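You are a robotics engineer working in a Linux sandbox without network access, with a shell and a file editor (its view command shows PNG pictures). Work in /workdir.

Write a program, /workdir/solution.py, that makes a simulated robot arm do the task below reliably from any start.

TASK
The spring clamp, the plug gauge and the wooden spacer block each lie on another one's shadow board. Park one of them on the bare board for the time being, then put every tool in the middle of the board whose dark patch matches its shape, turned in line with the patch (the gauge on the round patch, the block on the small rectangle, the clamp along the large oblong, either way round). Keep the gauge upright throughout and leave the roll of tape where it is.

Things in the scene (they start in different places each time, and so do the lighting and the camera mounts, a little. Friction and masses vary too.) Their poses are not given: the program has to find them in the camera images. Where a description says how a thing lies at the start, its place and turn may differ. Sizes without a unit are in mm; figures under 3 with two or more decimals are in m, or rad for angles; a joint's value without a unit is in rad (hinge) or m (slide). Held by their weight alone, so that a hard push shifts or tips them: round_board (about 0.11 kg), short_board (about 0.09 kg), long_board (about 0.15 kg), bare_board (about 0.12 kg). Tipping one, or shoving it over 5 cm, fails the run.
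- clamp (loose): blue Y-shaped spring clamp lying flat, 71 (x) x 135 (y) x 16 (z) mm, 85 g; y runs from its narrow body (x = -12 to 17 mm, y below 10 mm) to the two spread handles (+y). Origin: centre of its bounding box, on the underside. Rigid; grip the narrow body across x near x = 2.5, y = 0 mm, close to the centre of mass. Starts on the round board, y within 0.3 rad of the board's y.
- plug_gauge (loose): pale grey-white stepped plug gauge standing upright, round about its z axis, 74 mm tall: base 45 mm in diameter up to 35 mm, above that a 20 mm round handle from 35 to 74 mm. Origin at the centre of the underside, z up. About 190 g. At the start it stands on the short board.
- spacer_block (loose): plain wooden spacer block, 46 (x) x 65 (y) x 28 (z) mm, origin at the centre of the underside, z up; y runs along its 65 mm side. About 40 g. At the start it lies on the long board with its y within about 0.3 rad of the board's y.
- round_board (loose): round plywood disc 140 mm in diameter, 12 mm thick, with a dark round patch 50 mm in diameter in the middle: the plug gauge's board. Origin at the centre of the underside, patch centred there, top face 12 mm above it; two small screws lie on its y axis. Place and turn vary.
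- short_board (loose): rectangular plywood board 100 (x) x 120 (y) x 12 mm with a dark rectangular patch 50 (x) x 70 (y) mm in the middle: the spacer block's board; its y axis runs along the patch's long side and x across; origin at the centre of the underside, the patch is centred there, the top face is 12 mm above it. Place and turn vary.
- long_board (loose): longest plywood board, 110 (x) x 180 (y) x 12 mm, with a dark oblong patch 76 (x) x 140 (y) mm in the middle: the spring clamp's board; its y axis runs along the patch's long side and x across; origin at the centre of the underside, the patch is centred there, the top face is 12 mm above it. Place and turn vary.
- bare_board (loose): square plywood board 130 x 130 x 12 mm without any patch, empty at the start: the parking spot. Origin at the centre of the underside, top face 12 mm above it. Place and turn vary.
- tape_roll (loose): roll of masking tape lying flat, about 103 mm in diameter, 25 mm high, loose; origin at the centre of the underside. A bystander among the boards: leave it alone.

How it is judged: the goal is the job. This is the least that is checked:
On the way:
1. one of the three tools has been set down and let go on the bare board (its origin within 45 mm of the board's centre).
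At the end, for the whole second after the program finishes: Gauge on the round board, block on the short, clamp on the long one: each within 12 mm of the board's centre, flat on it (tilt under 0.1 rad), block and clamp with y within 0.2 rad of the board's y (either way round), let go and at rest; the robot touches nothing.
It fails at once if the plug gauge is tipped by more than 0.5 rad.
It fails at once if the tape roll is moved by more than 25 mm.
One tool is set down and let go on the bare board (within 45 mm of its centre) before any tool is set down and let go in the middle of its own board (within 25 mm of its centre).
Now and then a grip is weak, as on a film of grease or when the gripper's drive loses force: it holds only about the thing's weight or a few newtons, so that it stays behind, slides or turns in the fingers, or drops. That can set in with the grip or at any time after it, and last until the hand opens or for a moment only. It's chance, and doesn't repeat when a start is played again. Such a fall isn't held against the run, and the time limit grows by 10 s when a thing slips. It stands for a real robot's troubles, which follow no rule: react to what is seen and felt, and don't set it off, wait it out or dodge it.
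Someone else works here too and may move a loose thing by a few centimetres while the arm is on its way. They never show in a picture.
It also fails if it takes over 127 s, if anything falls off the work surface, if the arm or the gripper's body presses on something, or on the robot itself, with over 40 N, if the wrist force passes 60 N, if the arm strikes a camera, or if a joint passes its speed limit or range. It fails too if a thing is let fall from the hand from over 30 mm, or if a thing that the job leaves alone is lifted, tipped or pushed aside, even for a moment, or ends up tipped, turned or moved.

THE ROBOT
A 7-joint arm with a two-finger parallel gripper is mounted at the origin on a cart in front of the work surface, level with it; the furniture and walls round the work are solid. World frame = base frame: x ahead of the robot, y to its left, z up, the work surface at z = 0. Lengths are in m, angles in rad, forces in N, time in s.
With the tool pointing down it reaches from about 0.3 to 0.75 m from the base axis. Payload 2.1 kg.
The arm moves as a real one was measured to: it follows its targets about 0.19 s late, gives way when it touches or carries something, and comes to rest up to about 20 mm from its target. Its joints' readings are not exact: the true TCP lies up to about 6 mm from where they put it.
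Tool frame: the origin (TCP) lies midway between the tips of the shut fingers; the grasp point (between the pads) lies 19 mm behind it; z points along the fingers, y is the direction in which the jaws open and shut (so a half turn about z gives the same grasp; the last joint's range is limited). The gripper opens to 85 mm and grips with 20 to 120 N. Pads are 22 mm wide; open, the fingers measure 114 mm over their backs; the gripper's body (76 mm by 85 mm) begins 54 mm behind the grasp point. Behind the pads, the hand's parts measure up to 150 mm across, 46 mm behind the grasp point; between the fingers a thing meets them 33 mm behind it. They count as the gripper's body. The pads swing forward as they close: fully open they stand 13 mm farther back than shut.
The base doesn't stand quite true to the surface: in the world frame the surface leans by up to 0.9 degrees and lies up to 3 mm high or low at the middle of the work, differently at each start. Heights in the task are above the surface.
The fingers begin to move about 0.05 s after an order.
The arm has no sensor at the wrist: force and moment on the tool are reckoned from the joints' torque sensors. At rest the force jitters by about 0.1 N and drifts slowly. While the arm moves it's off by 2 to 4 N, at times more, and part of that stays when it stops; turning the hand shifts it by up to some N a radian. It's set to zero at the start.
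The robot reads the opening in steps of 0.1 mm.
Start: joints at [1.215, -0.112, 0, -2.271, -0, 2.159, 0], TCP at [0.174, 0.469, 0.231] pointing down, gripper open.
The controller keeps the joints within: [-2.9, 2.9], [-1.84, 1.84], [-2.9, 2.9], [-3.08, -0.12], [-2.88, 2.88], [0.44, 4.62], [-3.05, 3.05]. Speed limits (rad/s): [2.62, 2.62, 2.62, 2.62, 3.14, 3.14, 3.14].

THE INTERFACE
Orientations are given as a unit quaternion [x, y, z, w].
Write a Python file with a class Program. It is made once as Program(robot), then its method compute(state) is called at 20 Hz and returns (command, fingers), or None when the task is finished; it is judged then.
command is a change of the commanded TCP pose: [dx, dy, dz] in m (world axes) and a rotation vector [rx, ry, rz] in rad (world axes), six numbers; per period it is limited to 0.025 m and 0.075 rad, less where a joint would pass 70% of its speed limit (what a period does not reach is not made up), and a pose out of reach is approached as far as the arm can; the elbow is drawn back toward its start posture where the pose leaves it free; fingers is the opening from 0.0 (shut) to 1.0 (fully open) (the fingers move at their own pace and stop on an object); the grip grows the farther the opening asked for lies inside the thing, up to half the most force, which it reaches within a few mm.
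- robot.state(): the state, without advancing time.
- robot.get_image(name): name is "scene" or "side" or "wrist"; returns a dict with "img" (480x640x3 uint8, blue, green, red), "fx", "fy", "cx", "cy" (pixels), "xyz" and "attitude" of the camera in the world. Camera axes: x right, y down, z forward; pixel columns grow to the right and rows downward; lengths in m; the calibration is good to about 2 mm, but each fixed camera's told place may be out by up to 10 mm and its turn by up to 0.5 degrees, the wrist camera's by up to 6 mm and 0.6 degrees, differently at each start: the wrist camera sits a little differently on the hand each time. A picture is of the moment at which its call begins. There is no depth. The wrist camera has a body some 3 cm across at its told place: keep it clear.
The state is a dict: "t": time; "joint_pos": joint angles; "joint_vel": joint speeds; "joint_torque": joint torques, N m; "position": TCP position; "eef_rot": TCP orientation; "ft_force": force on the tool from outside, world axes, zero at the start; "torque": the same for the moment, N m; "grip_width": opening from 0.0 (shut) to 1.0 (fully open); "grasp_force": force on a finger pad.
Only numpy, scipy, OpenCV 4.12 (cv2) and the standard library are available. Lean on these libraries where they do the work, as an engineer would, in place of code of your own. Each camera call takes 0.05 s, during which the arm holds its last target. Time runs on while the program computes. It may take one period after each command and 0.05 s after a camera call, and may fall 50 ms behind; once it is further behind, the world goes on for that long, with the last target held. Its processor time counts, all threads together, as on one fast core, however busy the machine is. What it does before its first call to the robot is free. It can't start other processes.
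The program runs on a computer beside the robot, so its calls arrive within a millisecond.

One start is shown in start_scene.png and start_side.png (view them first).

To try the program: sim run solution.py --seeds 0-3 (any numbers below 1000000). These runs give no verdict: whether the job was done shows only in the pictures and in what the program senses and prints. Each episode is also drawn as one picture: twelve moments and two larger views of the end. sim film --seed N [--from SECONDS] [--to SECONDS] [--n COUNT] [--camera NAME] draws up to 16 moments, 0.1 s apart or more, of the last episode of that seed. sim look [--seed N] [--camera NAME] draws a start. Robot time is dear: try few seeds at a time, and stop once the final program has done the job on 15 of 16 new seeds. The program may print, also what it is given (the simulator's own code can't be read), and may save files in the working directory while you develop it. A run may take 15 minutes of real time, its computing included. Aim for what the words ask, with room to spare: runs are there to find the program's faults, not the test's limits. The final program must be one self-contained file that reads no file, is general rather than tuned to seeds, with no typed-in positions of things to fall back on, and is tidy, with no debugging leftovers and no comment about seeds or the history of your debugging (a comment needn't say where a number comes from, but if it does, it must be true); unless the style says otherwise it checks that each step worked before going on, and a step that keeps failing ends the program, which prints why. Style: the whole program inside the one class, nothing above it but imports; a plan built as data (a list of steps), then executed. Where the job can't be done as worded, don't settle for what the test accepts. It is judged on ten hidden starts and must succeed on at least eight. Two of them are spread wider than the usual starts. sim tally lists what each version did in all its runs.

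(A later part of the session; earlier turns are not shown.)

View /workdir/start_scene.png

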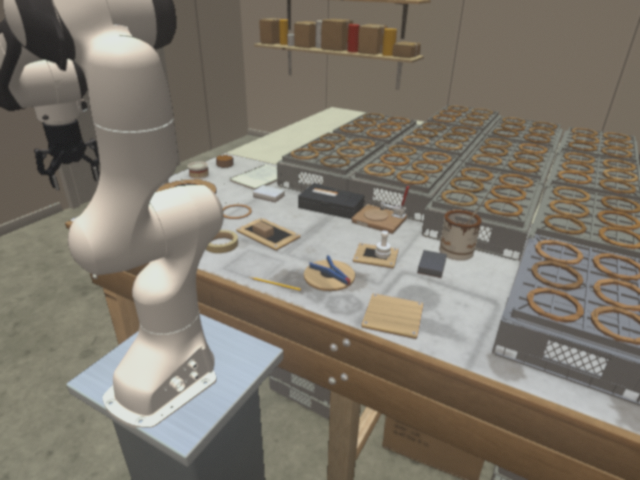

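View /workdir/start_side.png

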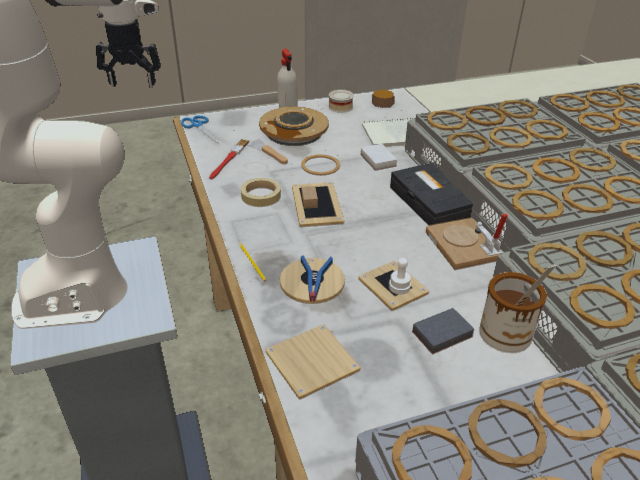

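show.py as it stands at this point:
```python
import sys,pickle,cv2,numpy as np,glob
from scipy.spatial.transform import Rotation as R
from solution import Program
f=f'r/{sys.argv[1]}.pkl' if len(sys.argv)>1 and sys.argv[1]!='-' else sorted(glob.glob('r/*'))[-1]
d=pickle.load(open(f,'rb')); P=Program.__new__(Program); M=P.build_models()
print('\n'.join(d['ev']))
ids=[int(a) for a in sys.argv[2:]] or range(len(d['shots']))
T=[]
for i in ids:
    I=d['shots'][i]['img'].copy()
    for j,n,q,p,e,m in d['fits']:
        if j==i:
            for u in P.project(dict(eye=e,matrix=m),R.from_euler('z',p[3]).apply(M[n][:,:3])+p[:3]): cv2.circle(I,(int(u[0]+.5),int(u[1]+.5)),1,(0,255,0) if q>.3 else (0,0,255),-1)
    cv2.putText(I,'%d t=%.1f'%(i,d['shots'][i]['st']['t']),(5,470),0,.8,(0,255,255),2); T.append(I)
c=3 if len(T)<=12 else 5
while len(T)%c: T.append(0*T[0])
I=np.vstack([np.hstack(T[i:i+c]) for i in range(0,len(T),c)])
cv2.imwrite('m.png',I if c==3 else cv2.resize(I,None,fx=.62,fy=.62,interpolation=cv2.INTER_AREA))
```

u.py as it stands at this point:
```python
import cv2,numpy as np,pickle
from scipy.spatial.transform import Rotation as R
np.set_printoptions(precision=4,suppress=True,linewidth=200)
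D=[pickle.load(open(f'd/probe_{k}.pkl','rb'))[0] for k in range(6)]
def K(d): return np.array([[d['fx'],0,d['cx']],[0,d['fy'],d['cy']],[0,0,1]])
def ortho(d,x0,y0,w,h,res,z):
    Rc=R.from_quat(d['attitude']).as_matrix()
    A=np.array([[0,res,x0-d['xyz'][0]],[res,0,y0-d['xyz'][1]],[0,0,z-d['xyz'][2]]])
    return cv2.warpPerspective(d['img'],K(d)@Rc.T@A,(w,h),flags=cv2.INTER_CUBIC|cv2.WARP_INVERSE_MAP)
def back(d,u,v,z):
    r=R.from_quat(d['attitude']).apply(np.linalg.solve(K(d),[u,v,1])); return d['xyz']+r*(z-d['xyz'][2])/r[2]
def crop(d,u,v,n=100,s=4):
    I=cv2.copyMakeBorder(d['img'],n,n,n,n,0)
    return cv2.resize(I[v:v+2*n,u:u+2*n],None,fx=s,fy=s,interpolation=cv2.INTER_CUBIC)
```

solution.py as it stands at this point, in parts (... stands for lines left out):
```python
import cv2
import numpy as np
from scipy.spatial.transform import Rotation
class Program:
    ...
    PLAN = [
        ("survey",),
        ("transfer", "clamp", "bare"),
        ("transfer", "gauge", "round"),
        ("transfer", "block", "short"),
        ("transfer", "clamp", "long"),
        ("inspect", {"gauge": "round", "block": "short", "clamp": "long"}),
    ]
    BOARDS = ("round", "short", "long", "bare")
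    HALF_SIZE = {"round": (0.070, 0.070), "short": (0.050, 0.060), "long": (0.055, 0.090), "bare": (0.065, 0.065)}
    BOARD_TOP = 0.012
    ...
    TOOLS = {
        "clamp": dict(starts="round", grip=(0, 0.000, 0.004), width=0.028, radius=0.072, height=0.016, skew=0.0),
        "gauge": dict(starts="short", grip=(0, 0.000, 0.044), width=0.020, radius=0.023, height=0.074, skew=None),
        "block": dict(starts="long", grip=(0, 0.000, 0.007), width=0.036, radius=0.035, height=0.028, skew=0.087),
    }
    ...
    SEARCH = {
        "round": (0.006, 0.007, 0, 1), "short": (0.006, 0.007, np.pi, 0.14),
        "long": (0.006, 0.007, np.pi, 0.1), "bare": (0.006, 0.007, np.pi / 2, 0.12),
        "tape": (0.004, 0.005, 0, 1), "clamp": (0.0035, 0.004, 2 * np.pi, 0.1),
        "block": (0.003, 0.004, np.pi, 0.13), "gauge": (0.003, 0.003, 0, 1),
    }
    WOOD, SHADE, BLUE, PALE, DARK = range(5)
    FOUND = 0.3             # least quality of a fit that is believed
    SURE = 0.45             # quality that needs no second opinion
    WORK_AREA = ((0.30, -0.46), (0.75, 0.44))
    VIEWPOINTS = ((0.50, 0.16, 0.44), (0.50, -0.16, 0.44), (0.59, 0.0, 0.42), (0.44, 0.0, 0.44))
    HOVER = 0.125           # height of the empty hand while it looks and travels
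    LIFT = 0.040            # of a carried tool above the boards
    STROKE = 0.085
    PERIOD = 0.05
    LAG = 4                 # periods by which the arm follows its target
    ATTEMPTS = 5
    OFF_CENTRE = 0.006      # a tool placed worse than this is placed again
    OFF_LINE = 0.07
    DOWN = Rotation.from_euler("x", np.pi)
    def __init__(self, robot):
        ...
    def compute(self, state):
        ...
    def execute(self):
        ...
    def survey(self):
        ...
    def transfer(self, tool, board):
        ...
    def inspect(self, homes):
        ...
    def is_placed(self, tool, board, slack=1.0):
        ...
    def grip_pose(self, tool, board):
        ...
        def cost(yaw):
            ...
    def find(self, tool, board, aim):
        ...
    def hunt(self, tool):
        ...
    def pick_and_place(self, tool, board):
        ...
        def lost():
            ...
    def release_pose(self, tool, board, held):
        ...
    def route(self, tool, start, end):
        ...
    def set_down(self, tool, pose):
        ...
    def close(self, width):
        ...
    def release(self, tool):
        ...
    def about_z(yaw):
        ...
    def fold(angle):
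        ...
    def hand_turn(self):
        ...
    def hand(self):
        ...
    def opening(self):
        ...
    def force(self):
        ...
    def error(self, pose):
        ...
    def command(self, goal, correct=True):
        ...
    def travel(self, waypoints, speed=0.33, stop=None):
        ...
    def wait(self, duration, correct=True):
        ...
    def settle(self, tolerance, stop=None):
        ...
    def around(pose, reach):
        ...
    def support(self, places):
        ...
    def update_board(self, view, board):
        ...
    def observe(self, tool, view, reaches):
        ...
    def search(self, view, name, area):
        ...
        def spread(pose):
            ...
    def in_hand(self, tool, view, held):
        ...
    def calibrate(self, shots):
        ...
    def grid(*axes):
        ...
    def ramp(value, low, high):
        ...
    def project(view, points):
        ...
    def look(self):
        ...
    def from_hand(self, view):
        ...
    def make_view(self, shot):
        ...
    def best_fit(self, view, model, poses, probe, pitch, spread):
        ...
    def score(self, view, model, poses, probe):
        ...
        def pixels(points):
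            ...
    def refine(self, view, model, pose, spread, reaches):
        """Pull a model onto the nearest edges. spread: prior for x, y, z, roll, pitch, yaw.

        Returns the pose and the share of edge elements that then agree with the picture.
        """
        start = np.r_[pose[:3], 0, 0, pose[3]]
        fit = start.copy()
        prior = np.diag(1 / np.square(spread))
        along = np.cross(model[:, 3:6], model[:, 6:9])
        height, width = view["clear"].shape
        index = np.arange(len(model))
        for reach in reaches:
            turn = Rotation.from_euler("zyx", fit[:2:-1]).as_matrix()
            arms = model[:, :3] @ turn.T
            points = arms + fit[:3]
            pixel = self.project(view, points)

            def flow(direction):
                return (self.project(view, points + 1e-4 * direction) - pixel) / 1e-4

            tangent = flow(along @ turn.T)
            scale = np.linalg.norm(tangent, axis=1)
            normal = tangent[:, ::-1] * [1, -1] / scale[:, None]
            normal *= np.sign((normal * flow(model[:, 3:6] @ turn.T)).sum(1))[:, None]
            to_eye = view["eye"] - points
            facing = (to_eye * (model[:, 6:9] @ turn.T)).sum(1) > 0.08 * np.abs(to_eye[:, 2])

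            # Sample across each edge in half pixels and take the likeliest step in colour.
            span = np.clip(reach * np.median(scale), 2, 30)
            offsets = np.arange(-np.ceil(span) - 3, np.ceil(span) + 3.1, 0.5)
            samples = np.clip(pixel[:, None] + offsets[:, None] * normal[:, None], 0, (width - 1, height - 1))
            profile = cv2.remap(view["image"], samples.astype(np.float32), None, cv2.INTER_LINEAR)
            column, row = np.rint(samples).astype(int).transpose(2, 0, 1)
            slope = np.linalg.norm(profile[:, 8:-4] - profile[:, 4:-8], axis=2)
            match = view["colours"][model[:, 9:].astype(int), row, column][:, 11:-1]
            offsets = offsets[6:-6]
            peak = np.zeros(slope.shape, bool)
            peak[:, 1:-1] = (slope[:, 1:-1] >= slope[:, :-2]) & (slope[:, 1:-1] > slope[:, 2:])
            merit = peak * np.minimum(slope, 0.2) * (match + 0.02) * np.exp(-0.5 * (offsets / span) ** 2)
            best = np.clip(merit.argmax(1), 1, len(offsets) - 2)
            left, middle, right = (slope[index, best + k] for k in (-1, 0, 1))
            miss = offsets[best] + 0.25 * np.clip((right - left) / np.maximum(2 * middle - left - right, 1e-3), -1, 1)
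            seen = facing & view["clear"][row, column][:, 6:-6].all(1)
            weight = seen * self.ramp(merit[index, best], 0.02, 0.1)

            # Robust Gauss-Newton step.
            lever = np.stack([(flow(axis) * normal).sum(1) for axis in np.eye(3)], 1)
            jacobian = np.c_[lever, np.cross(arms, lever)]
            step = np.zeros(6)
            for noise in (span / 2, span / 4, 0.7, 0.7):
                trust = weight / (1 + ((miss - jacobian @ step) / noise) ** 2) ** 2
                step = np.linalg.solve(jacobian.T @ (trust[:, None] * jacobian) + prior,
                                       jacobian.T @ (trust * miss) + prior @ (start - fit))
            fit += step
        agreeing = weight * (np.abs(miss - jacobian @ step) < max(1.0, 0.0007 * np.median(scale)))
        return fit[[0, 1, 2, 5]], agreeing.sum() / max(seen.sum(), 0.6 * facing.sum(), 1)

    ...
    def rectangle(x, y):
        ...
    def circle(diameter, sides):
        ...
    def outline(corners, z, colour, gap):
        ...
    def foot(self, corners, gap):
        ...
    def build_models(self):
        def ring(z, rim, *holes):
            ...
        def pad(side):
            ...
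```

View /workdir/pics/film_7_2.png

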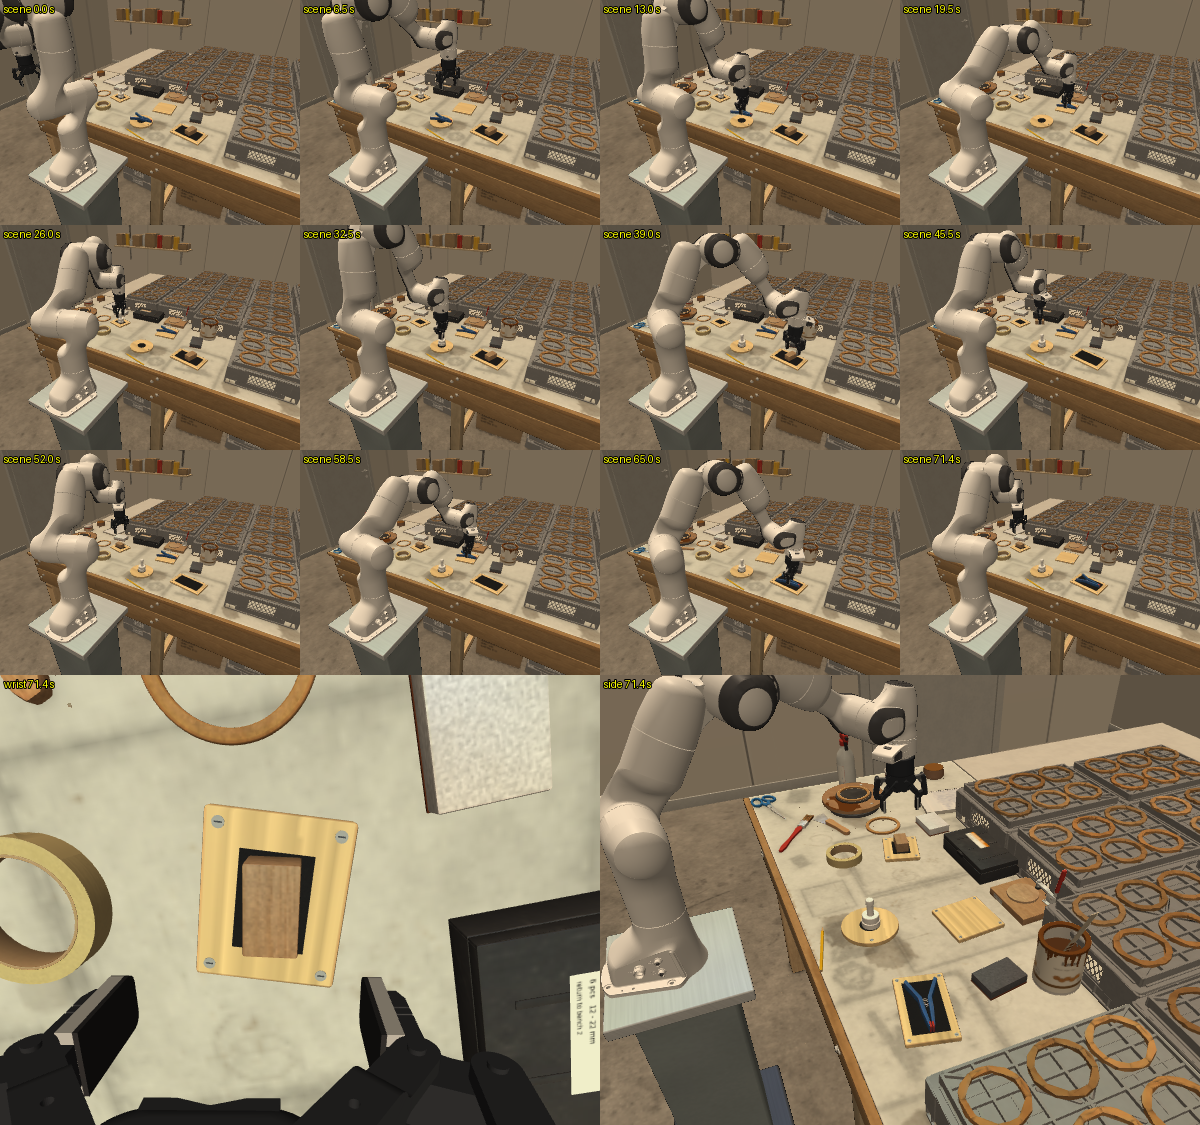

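```bash
cd /workdir; cp r/*.pkl run0.pkl; cat solution.py hook.py > touch.py; cat >> touch.py <<'E'
Hook=Program
class Program(Hook):
    PLAN=[("survey",),("touch","bare",(0,0)),("touch","round",(.048,0))]
    def touch(s,b,off):
        p=s.poses[b]; s.fingers=1.
        if b=='round':
            c=s.poses['clamp']; d=s.about_z(c[3])[:2,0]; off=d*.048*(1 if (p[:2]-c[:2])@d>0 else -1)
        yield from s.travel([np.r_[p[:2],s.HOVER,1.2]]); yield from s.settle(.006); s.update_board(s.look(),b); p=s.poses[b]
        s.fingers=0.
        yield from s.travel([np.r_[p[:2]+off,p[2]+.012+.016,1.2]],speed=.15); yield from s.wait(.6); f=s.force()
        yield from s.travel([np.r_[p[:2]+off,p[2]+.012-.015,1.2]],speed=.015,stop=lambda:s.force()-f>5.5)
        s.say('RESULT',b,'touch - estimate',s.hand()[2]-p[2]-.012,'F',s.force()-f,'shift',s.camera_shift)
        yield from s.travel([np.r_[p[:2]+off,s.HOVER,1.2]],speed=.2)
E
sim run touch.py --seeds 10-13 | grep -v drawn
cat > v2.py <<'E'
import pickle,cv2,numpy as np
from scipy.spatial.transform import Rotation as R
from solution import Program
d=pickle.load(open('run0.pkl','rb')); P=Program.__new__(Program); M=P.build_models()
T=[]
for i,name,c in((8,'gauge',(300,270)),(9,'gauge',(280,320)),(11,'gauge',(300,260)),(4,'clamp',(280,250)),(7,'clamp',(295,240)),(17,'clamp',(270,250))):
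    n=64 if name=='gauge' and i!=9 else 128; s=320/n
    I=cv2.resize(d['shots'][i]['img'][c[1]-n:c[1]+n,c[0]-n:c[0]+n],None,fx=s,fy=s,interpolation=cv2.INTER_CUBIC); I=cv2.convertScaleAbs(I,alpha=1.3)
    for j,nn,q,p,e,m in d['fits']:
        if j==i and nn==name:
            for u in P.project(dict(eye=e,matrix=m),R.from_euler('z',p[3]).apply(M[nn][:,:3])+p[:3]): cv2.circle(I,tuple(((u-c+n+.5)*s).astype(int)),2,(0,255,0),-1)
    T.append(I)
cv2.imwrite('m.png',np.vstack([np.hstack(T[:3]),np.hstack(T[3:])]))
E
python3 v2.py
```

View /workdir/m.png

```text
seed 10: ran (10.99 s, 3.09 s of it while the program computed)
  peaks (forces smoothed over 0.04 s; joint_speed as a share of its limit): {'wrist_N': 2.02, 'joint_speed': 0.39}
  printed:
    Stopped at step survey []: could not make out: the fingers
    log 1799218672287285304
seed 11: ran (18.37 s, 1.17 s of it while the program computed)
  peaks (forces smoothed over 0.04 s; joint_speed as a share of its limit): {'wrist_N': 9.65, 'joint_speed': 0.31}
  printed:
    All tools are on their own boards after 17.1 s.
    log 1799218680538034584
     10.97 RESULT bare touch - estimate 0.0038 F 6.7303 shift [-0.0022 -0.0044 -0.0023]
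     16.17 RESULT round touch - estimate 0.0061 F 7.6732 shift [-0.0022 -0.0044 -0.0023]
seed 12: ran (17.58 s, 1.23 s of it while the program computed)
  peaks (forces smoothed over 0.04 s; joint_speed as a share of its limit): {'wrist_N': 7.56, 'joint_speed': 0.3}
  printed:
    All tools are on their own boards after 16.3 s.
    log 1799218676973360480
      9.78 RESULT bare touch - estimate 0.0038 F 5.6434 shift [-0.0001  0.0006  0.0057]
     15.38 RESULT round touch - estimate 0.0061 F 5.7103 shift [-0.0001  0.0006  0.0057]
seed 13: ran (17.34 s, 1.24 s of it while the program computed)
  peaks (forces smoothed over 0.04 s; joint_speed as a share of its limit): {'wrist_N': 4.92, 'joint_speed': 0.43}; upsets: ['bare_board was moved 32 mm at 6.3 s']
  printed:
    All tools are on their own boards after 16.0 s.
    log 1799218677272494558
      9.49 RESULT bare touch - estimate 0.0037 F 13.2516 shift [-0.0035 -0.0012  0.0035]
     15.14 RESULT round touch - estimate 0.0052 F 5.6791 shift [-0.0035 -0.0012  0.0035]
4 run
```

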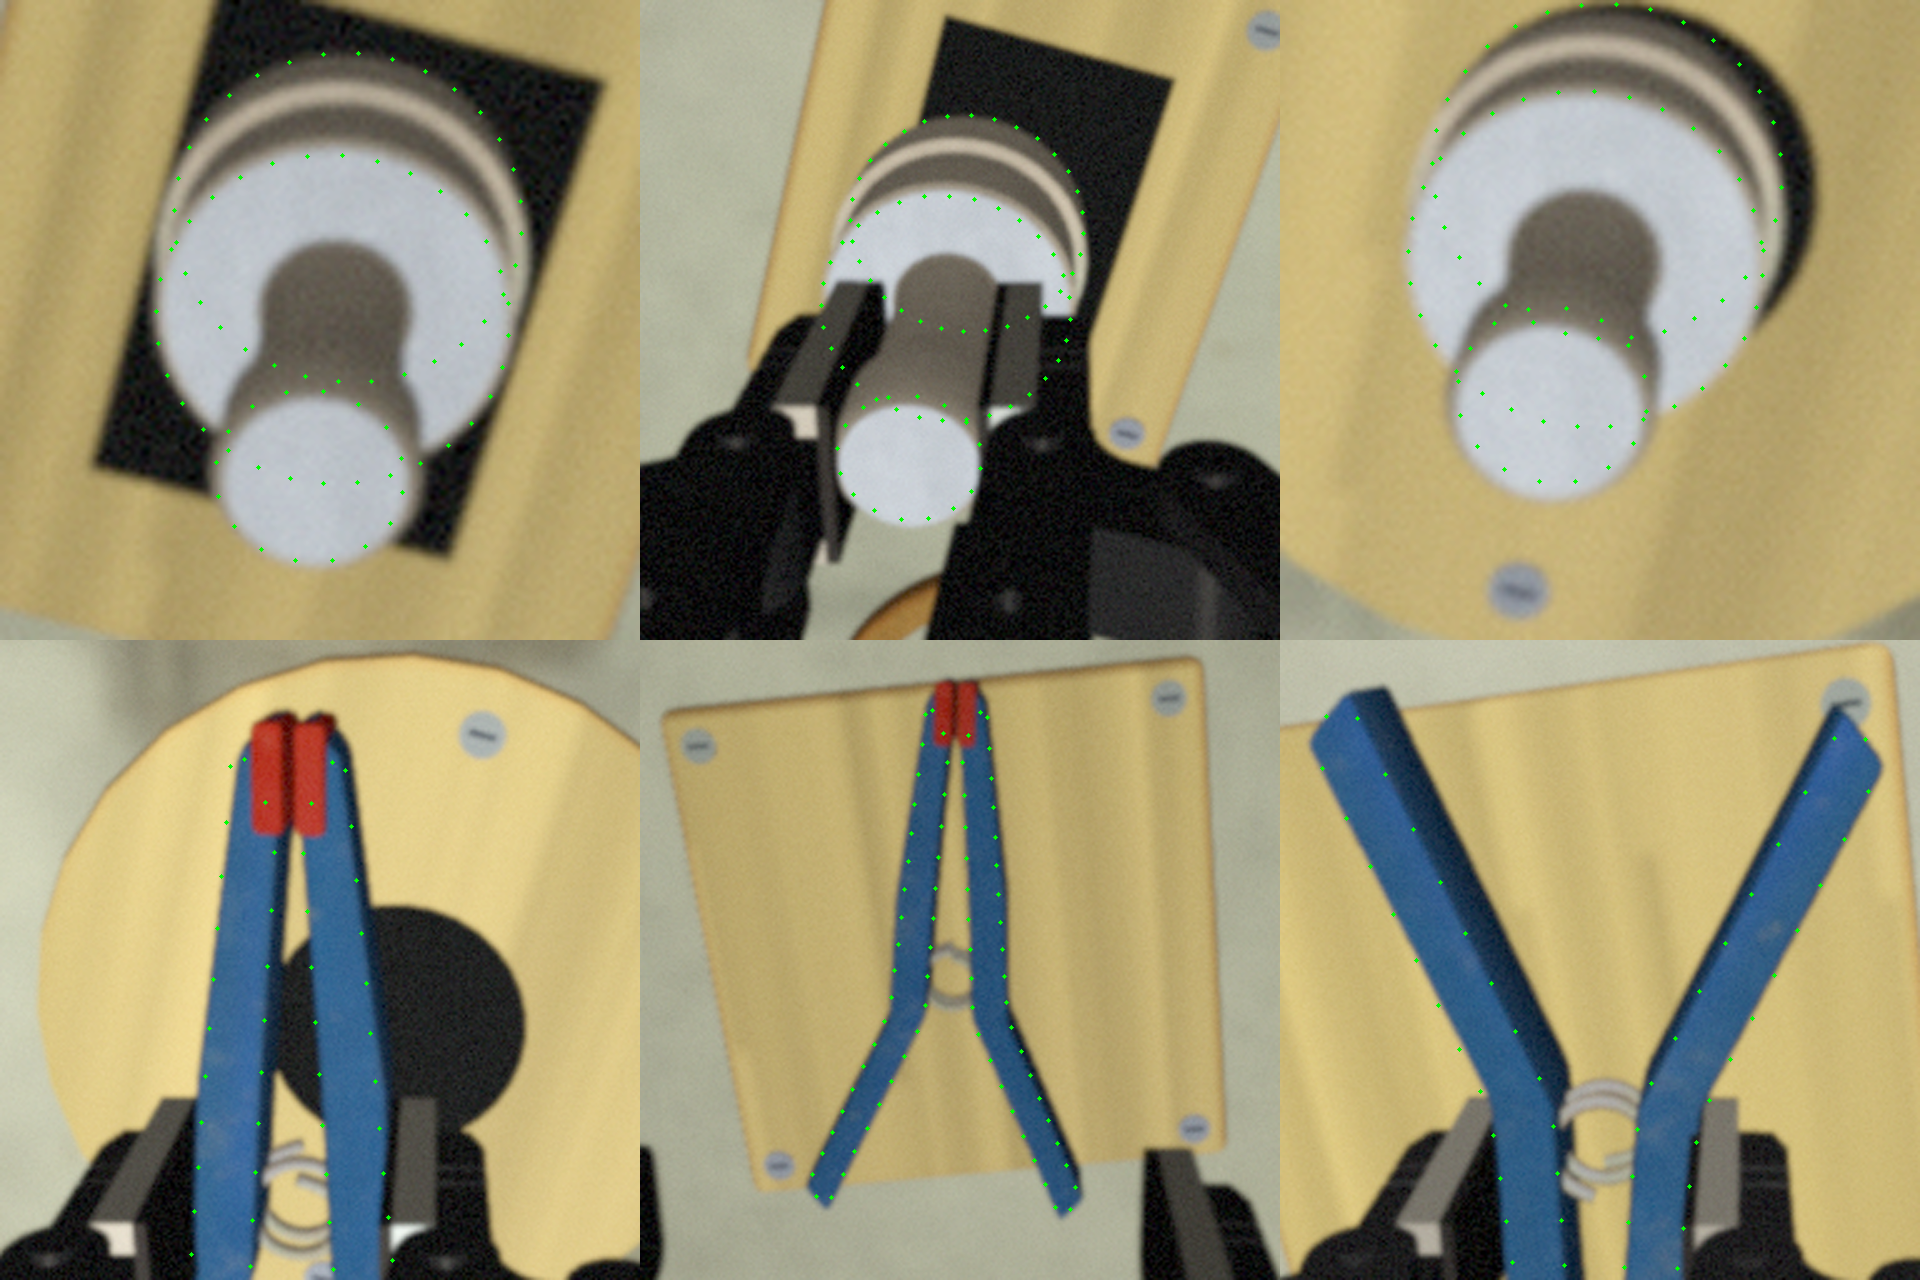

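```bash
cd /workdir; python3 show.py 1799218672287285304 | grep -i fingers
```

View /workdir/m.png

```text
  4.00   fit 0 fingers 0.4366 [ 0.0034 -0.0032 -0.0011  0.0033]
  6.75   fit 3 fingers 0.3511 [ 0.0044 -0.0023 -0.0021  0.0016]
  8.83   fit 5 fingers 0.4153 [ 0.0056 -0.0023  0.0015  0.0024]
```

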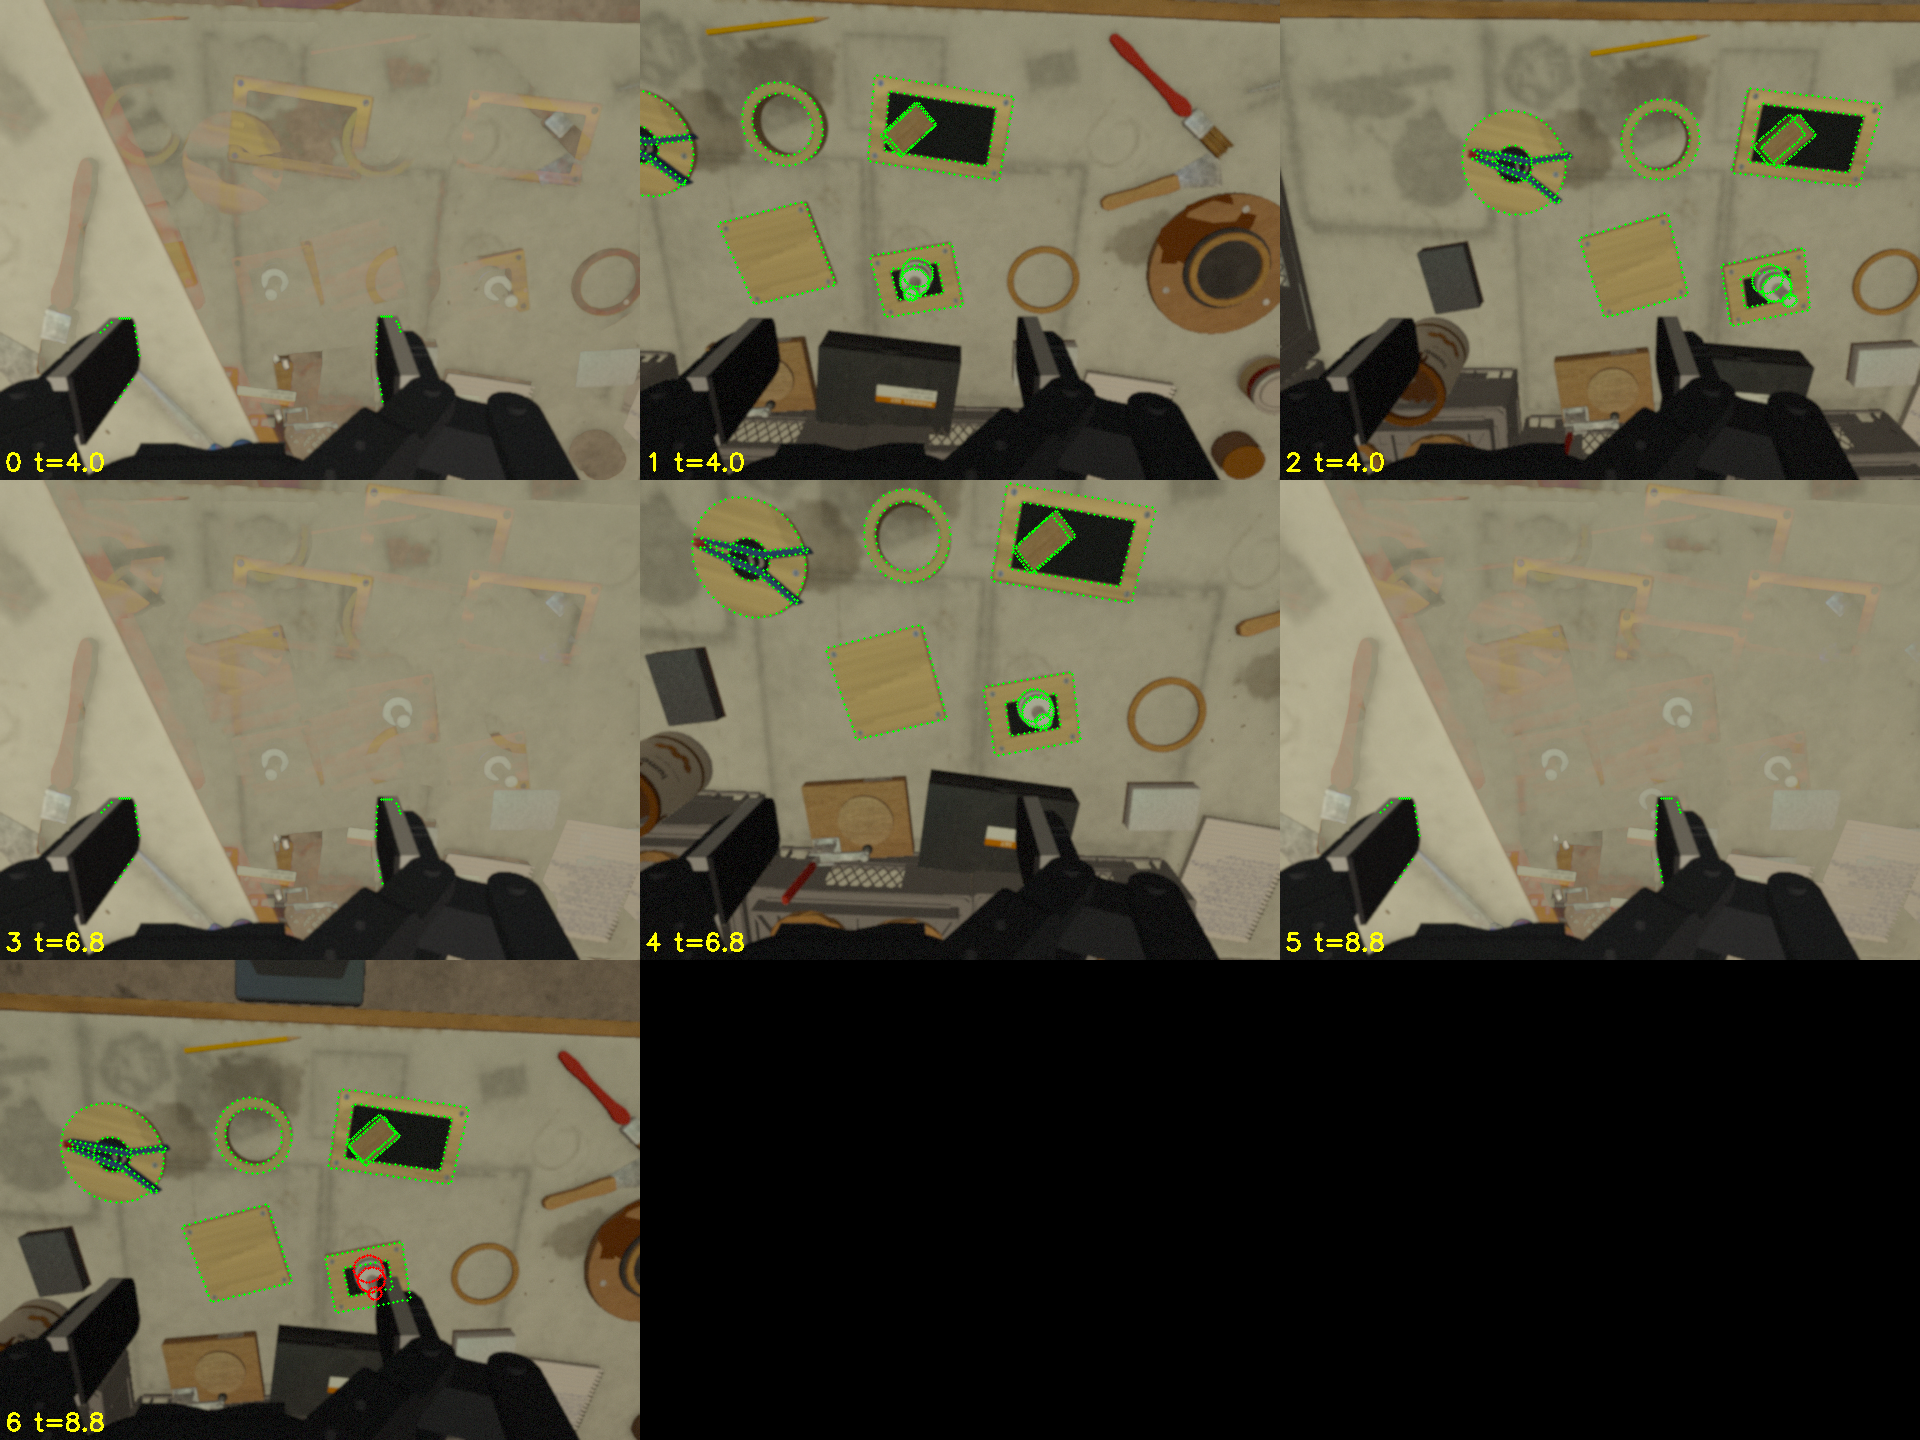

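```bash
cd /workdir; cat > t5.py <<'E'
from u import *
import glob
from solution import Program
P=Program.__new__(Program); P.models=P.build_models(); P.poses={}
def pads(dx,dz):
    rows=[]
    for s in(-1,1):
        rows+=[[-.011+dx,s*y,.013+dz,0,0,1,-1,0,0,4] for y in np.linspace(.044,.0475,6)]
        rows+=[[x+dx,s*.0425,.0092+dz,0,0,1,0,-s,0,4] for x in np.linspace(-.007,.005,6)]
        rows+=[[.0107+dx,s*.0425,z+dz,-1,0,0,0,-s,0,4] for z in np.linspace(.016,.028,5)]
        rows+=[[-.011+dx,s*.0488,z+dz,0,-s,0,-1,0,0,4] for z in np.linspace(.015,.021,4)]
    return np.array(rows)
class Rb:
    def state(s): return s.st
P.robot=Rb()
for dx,dz in ((-.0007,.0076),):
  P.models['fingers']=pads(dx,dz)
  bf=P.best_fit
  def spy(*a):
      global last; last=bf(*a); return last
  P.best_fit=spy
  S=[]
  for f in sorted(glob.glob('r/*')):
    d=pickle.load(open(f,'rb')); P.white=d['white']; P.robot.st=d['shots'][0]['st']; P.calibrate([d['shots'][0]]); print(f,last); S.append(last[1])
  E=[]
  for k in range(1,6):
    P.white=np.median([s['img'][40:290:4,::4] for s in D[k][2:4]],(0,1,2)).astype(np.float32); P.robot.st=D[k][3]['st']; P.calibrate(D[k][1:4]); print(k,last); S.append(last[1])
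    for b in P.BOARDS+('tape',):
        f=[P.search(P.make_view(D[k][i]),b,P.WORK_AREA) for i in(5,6)]
        if min(f[0][0],f[1][0])>.45: print('   ',b,f[0][1]-f[1][1],f[0][1]); E.append((f[0][1]-f[1][1])[:2]/2)
  print('mean shift',np.mean(S,0),'half diff (hand y err -> -x, hand x err -> y)',np.median(E,0))
E
python3 t5.py
```

```text
r/1799218556296364416.pkl (np.float64(0.6706813881262287), array([ 0.0041,  0.0014, -0.0034, -0.0054]))
r/1799218672287285304.pkl (np.float64(0.3138075069505341), array([ 0.0033, -0.0032, -0.005 ,  0.0025]))
r/1799218676973360480.pkl (np.float64(0.7050599200921822), array([-0.0024,  0.0001,  0.0015, -0.0009]))
r/1799218677272494558.pkl (np.float64(0.32757243201239816), array([-0.0001,  0.0035, -0.0001, -0.0033]))
r/1799218680538034584.pkl (np.float64(0.4525913092352967), array([ 0.0046,  0.0022, -0.0047, -0.004 ]))
1 (np.float64(0.5457432404619694), array([0.0002, 0.0013, 0.0004, 0.0043]))
    long [ 0.0038  0.0018 -0.0002  3.1406] [ 0.5944 -0.032   0.0007  3.1375]
    bare [0.0009 0.0021 0.0057 0.007 ] [0.6212 0.1949 0.0024 0.2956]
    tape [ 0.0027  0.0018 -0.0016 -0.    ] [ 0.4411  0.0023 -0.0035 -0.    ]
2 (np.float64(0.6692844827648553), array([0.0008, 0.0029, 0.0022, 0.0056]))
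    round [ 0.0024  0.0035  0.0006 -0.    ] [ 0.5243 -0.0421  0.0017  0.    ]
    short [0.005  0.0025 0.0043 0.0027] [0.4197 0.1006 0.004  3.018 ]
3 (np.float64(0.5003957419344227), array([-0.0035,  0.0025, -0.0048, -0.0013]))
    short [0.0015 0.0012 0.0012 0.0016] [ 0.4421 -0.0109 -0.0001  2.8233]
    bare [ 0.0035  0.0014 -0.0036  0.0025] [0.6542 0.1406 0.0019 0.2081]
4 (np.float64(0.5959893411352414), array([-0.0002,  0.0011, -0.0068,  0.0079]))
    round [ 0.0026  0.0032 -0.001  -0.    ] [ 0.4586 -0.0399  0.0013 -0.    ]
    short [ 0.0022  0.0001  0.0006 -0.0016] [0.6805 0.038  0.002  2.9206]
5 (np.float64(0.6608554186297059), array([ 0.001 , -0.0005, -0.0009,  0.006 ]))
    bare [-0.0005  0.0042  0.0012 -1.5729] [ 0.6526 -0.0638  0.0044  0.0253]
    tape [0.0008 0.003  0.0008 0.    ] [ 0.4672  0.0284  0.0033 -0.    ]
mean shift [ 0.0008  0.0011 -0.0021  0.0011] half diff (hand y err -> -x, hand x err -> y) [0.0012 0.001 ]
```

```bash
cd /workdir; sed 's/^        agreeing = weight/        self.dbg=(miss - jacobian @ step,weight,pixel,view,seen)\n        agreeing = weight/' solution.py > sd.py; cat > t6.py <<'E'
exec(open('t5.py').read().split('for dx,dz')[0].replace('from solution','from sd'))
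P.models['fingers']=F=pads(-.0007,.0076)
bf=P.best_fit
def spy(*a):
    global last,A; A=a; last=bf(*a); return last
P.best_fit=spy; T=[]
for f in sorted(glob.glob('r/*'))[:4]:
    d=pickle.load(open(f,'rb')); P.white=d['white']; P.robot.st=d['shots'][0]['st']; P.calibrate([d['shots'][0]])
    p,a=P.refine(A[0],F,last[1],A[5](0),(.001,.001)); print(last,p,a,P.score(A[0],F,p[None],.0007)); print(P.dbg[0].round(1),P.dbg[1].round(1))
    I=cv2.resize(d['shots'][0]['img'][290:420,70:450],None,fx=4,fy=4,interpolation=cv2.INTER_CUBIC)
    for p in P.dbg[2]: cv2.circle(I,(int((p[0]-70+.5)*4),int((p[1]-290+.5)*4)),2,(0,255,0),-1)
    T.append(I)
cv2.imwrite('m.png',np.vstack(T[:3]))
E
python3 t6.py
```

View /workdir/m.png

```text
(np.float64(0.6706813881262287), array([ 0.0041,  0.0014, -0.0034, -0.0054])) [ 0.0041  0.0014 -0.0034 -0.0067] 1.0 [0.7018]
[ 0.1  0.1 -0.  -0.1 -0.1 -0.1  0.2 -0.1 -0.1 -0.  -0.  -0.1  0.3  0.1  0.2  0.4  0.5  0.2  0.2  0.2  0.2  0.2 -0.  -0.  -0.1 -0.1 -0.   0.4 -0.   0.1  0.4 -0.   0.2  0.  -0.1 -0.3 -0.1 -0.3 -0.
 -0.   0.1 -0.1] [1. 1. 1. 1. 1. 1. 1. 1. 1. 1. 1. 1. 1. 1. 1. 1. 1. 1. 1. 1. 1. 1. 1. 1. 1. 1. 1. 1. 1. 1. 1. 1. 1. 1. 1. 1. 1. 1. 1. 1. 1. 1.]
(np.float64(0.3138075069505341), array([ 0.0033, -0.0032, -0.005 ,  0.0025])) [ 0.0032 -0.0032 -0.0049  0.004 ] 0.5952380952380952 [0.5242]
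[ 0.4  0.4 -0.3 -0.4 -0.4 -0.4  0.  -0.1 -0.1 -0.1 -0.1  0.2  0.2  0.1  0.   0.1 -0.1  0.3  0.3  0.3  0.1 -0.2 -0.7 -0.8 -0.9 -0.9 -0.8  0.2 -0.3 -0.2 -0.1 -0.1  0.   0.3  0.2  0.1  0.  -0.1 -0.7
 -0.7 -0.8 -0.8] [1. 1. 0. 0. 0. 0. 1. 1. 1. 1. 1. 1. 1. 1. 1. 1. 1. 0. 0. 0. 0. 1. 0. 0. 0. 0. 0. 1. 1. 1. 1. 1. 1. 1. 1. 1. 1. 1. 0. 0. 0. 0.]
(np.float64(0.7050599200921822), array([-0.0024,  0.0001,  0.0015, -0.0009])) [-0.0024  0.0001  0.0015 -0.001 ] 0.9809525865690188 [0.7397]
[ 0.4  0.3  0.  -0.1 -0.2 -0.1  0.1 -0.  -0.  -0.1 -0.  -0.   0.2  0.2  0.1  0.1  0.2  0.1  0.2  0.3  0.2  0.3  0.1 -0.1 -0.1 -0.  -0.1  0.3 -0.1 -0.  -0.  -0.3 -0.1 -0.2 -0.  -0.   0.1  0.1  0.
 -0.1 -0.4 -0.2] [1.  1.  1.  1.  1.  1.  1.  1.  1.  1.  1.  1.  1.  1.  1.  1.  1.  0.7 0.8 1.  1.  1.  1.  1.  1.  1.  1.  1.  1.  1.  1.  1.  1.  1.  1.  1.  1.  1.  1.  1.  0.8 1. ]
(np.float64(0.32757243201239816), array([-0.0001,  0.0035, -0.0001, -0.0033])) [-0.      0.0035 -0.0001 -0.0043] 0.6190476190476191 [0.55]
[ 0.4  0.3 -0.4 -0.4 -0.5 -0.5  0.3 -0.1 -0.2 -0.2 -0.2 -0.3  0.1  0.1  0.3  0.3  0.2 -0.2 -0.2 -0.2 -0.3  0.1 -0.2 -0.3 -0.4 -0.4 -0.4  0.   0.3 -0.   0.1  0.3  0.   0.3 -0.  -0.2 -0.4 -0.4 -0.4
 -0.3 -0.2 -0.3] [1. 1. 0. 0. 0. 0. 1. 1. 1. 1. 1. 1. 1. 1. 1. 1. 1. 0. 0. 0. 0. 1. 1. 0. 0. 0. 0. 1. 1. 1. 1. 1. 1. 1. 1. 1. 1. 1. 0. 0. 0. 0.]
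```

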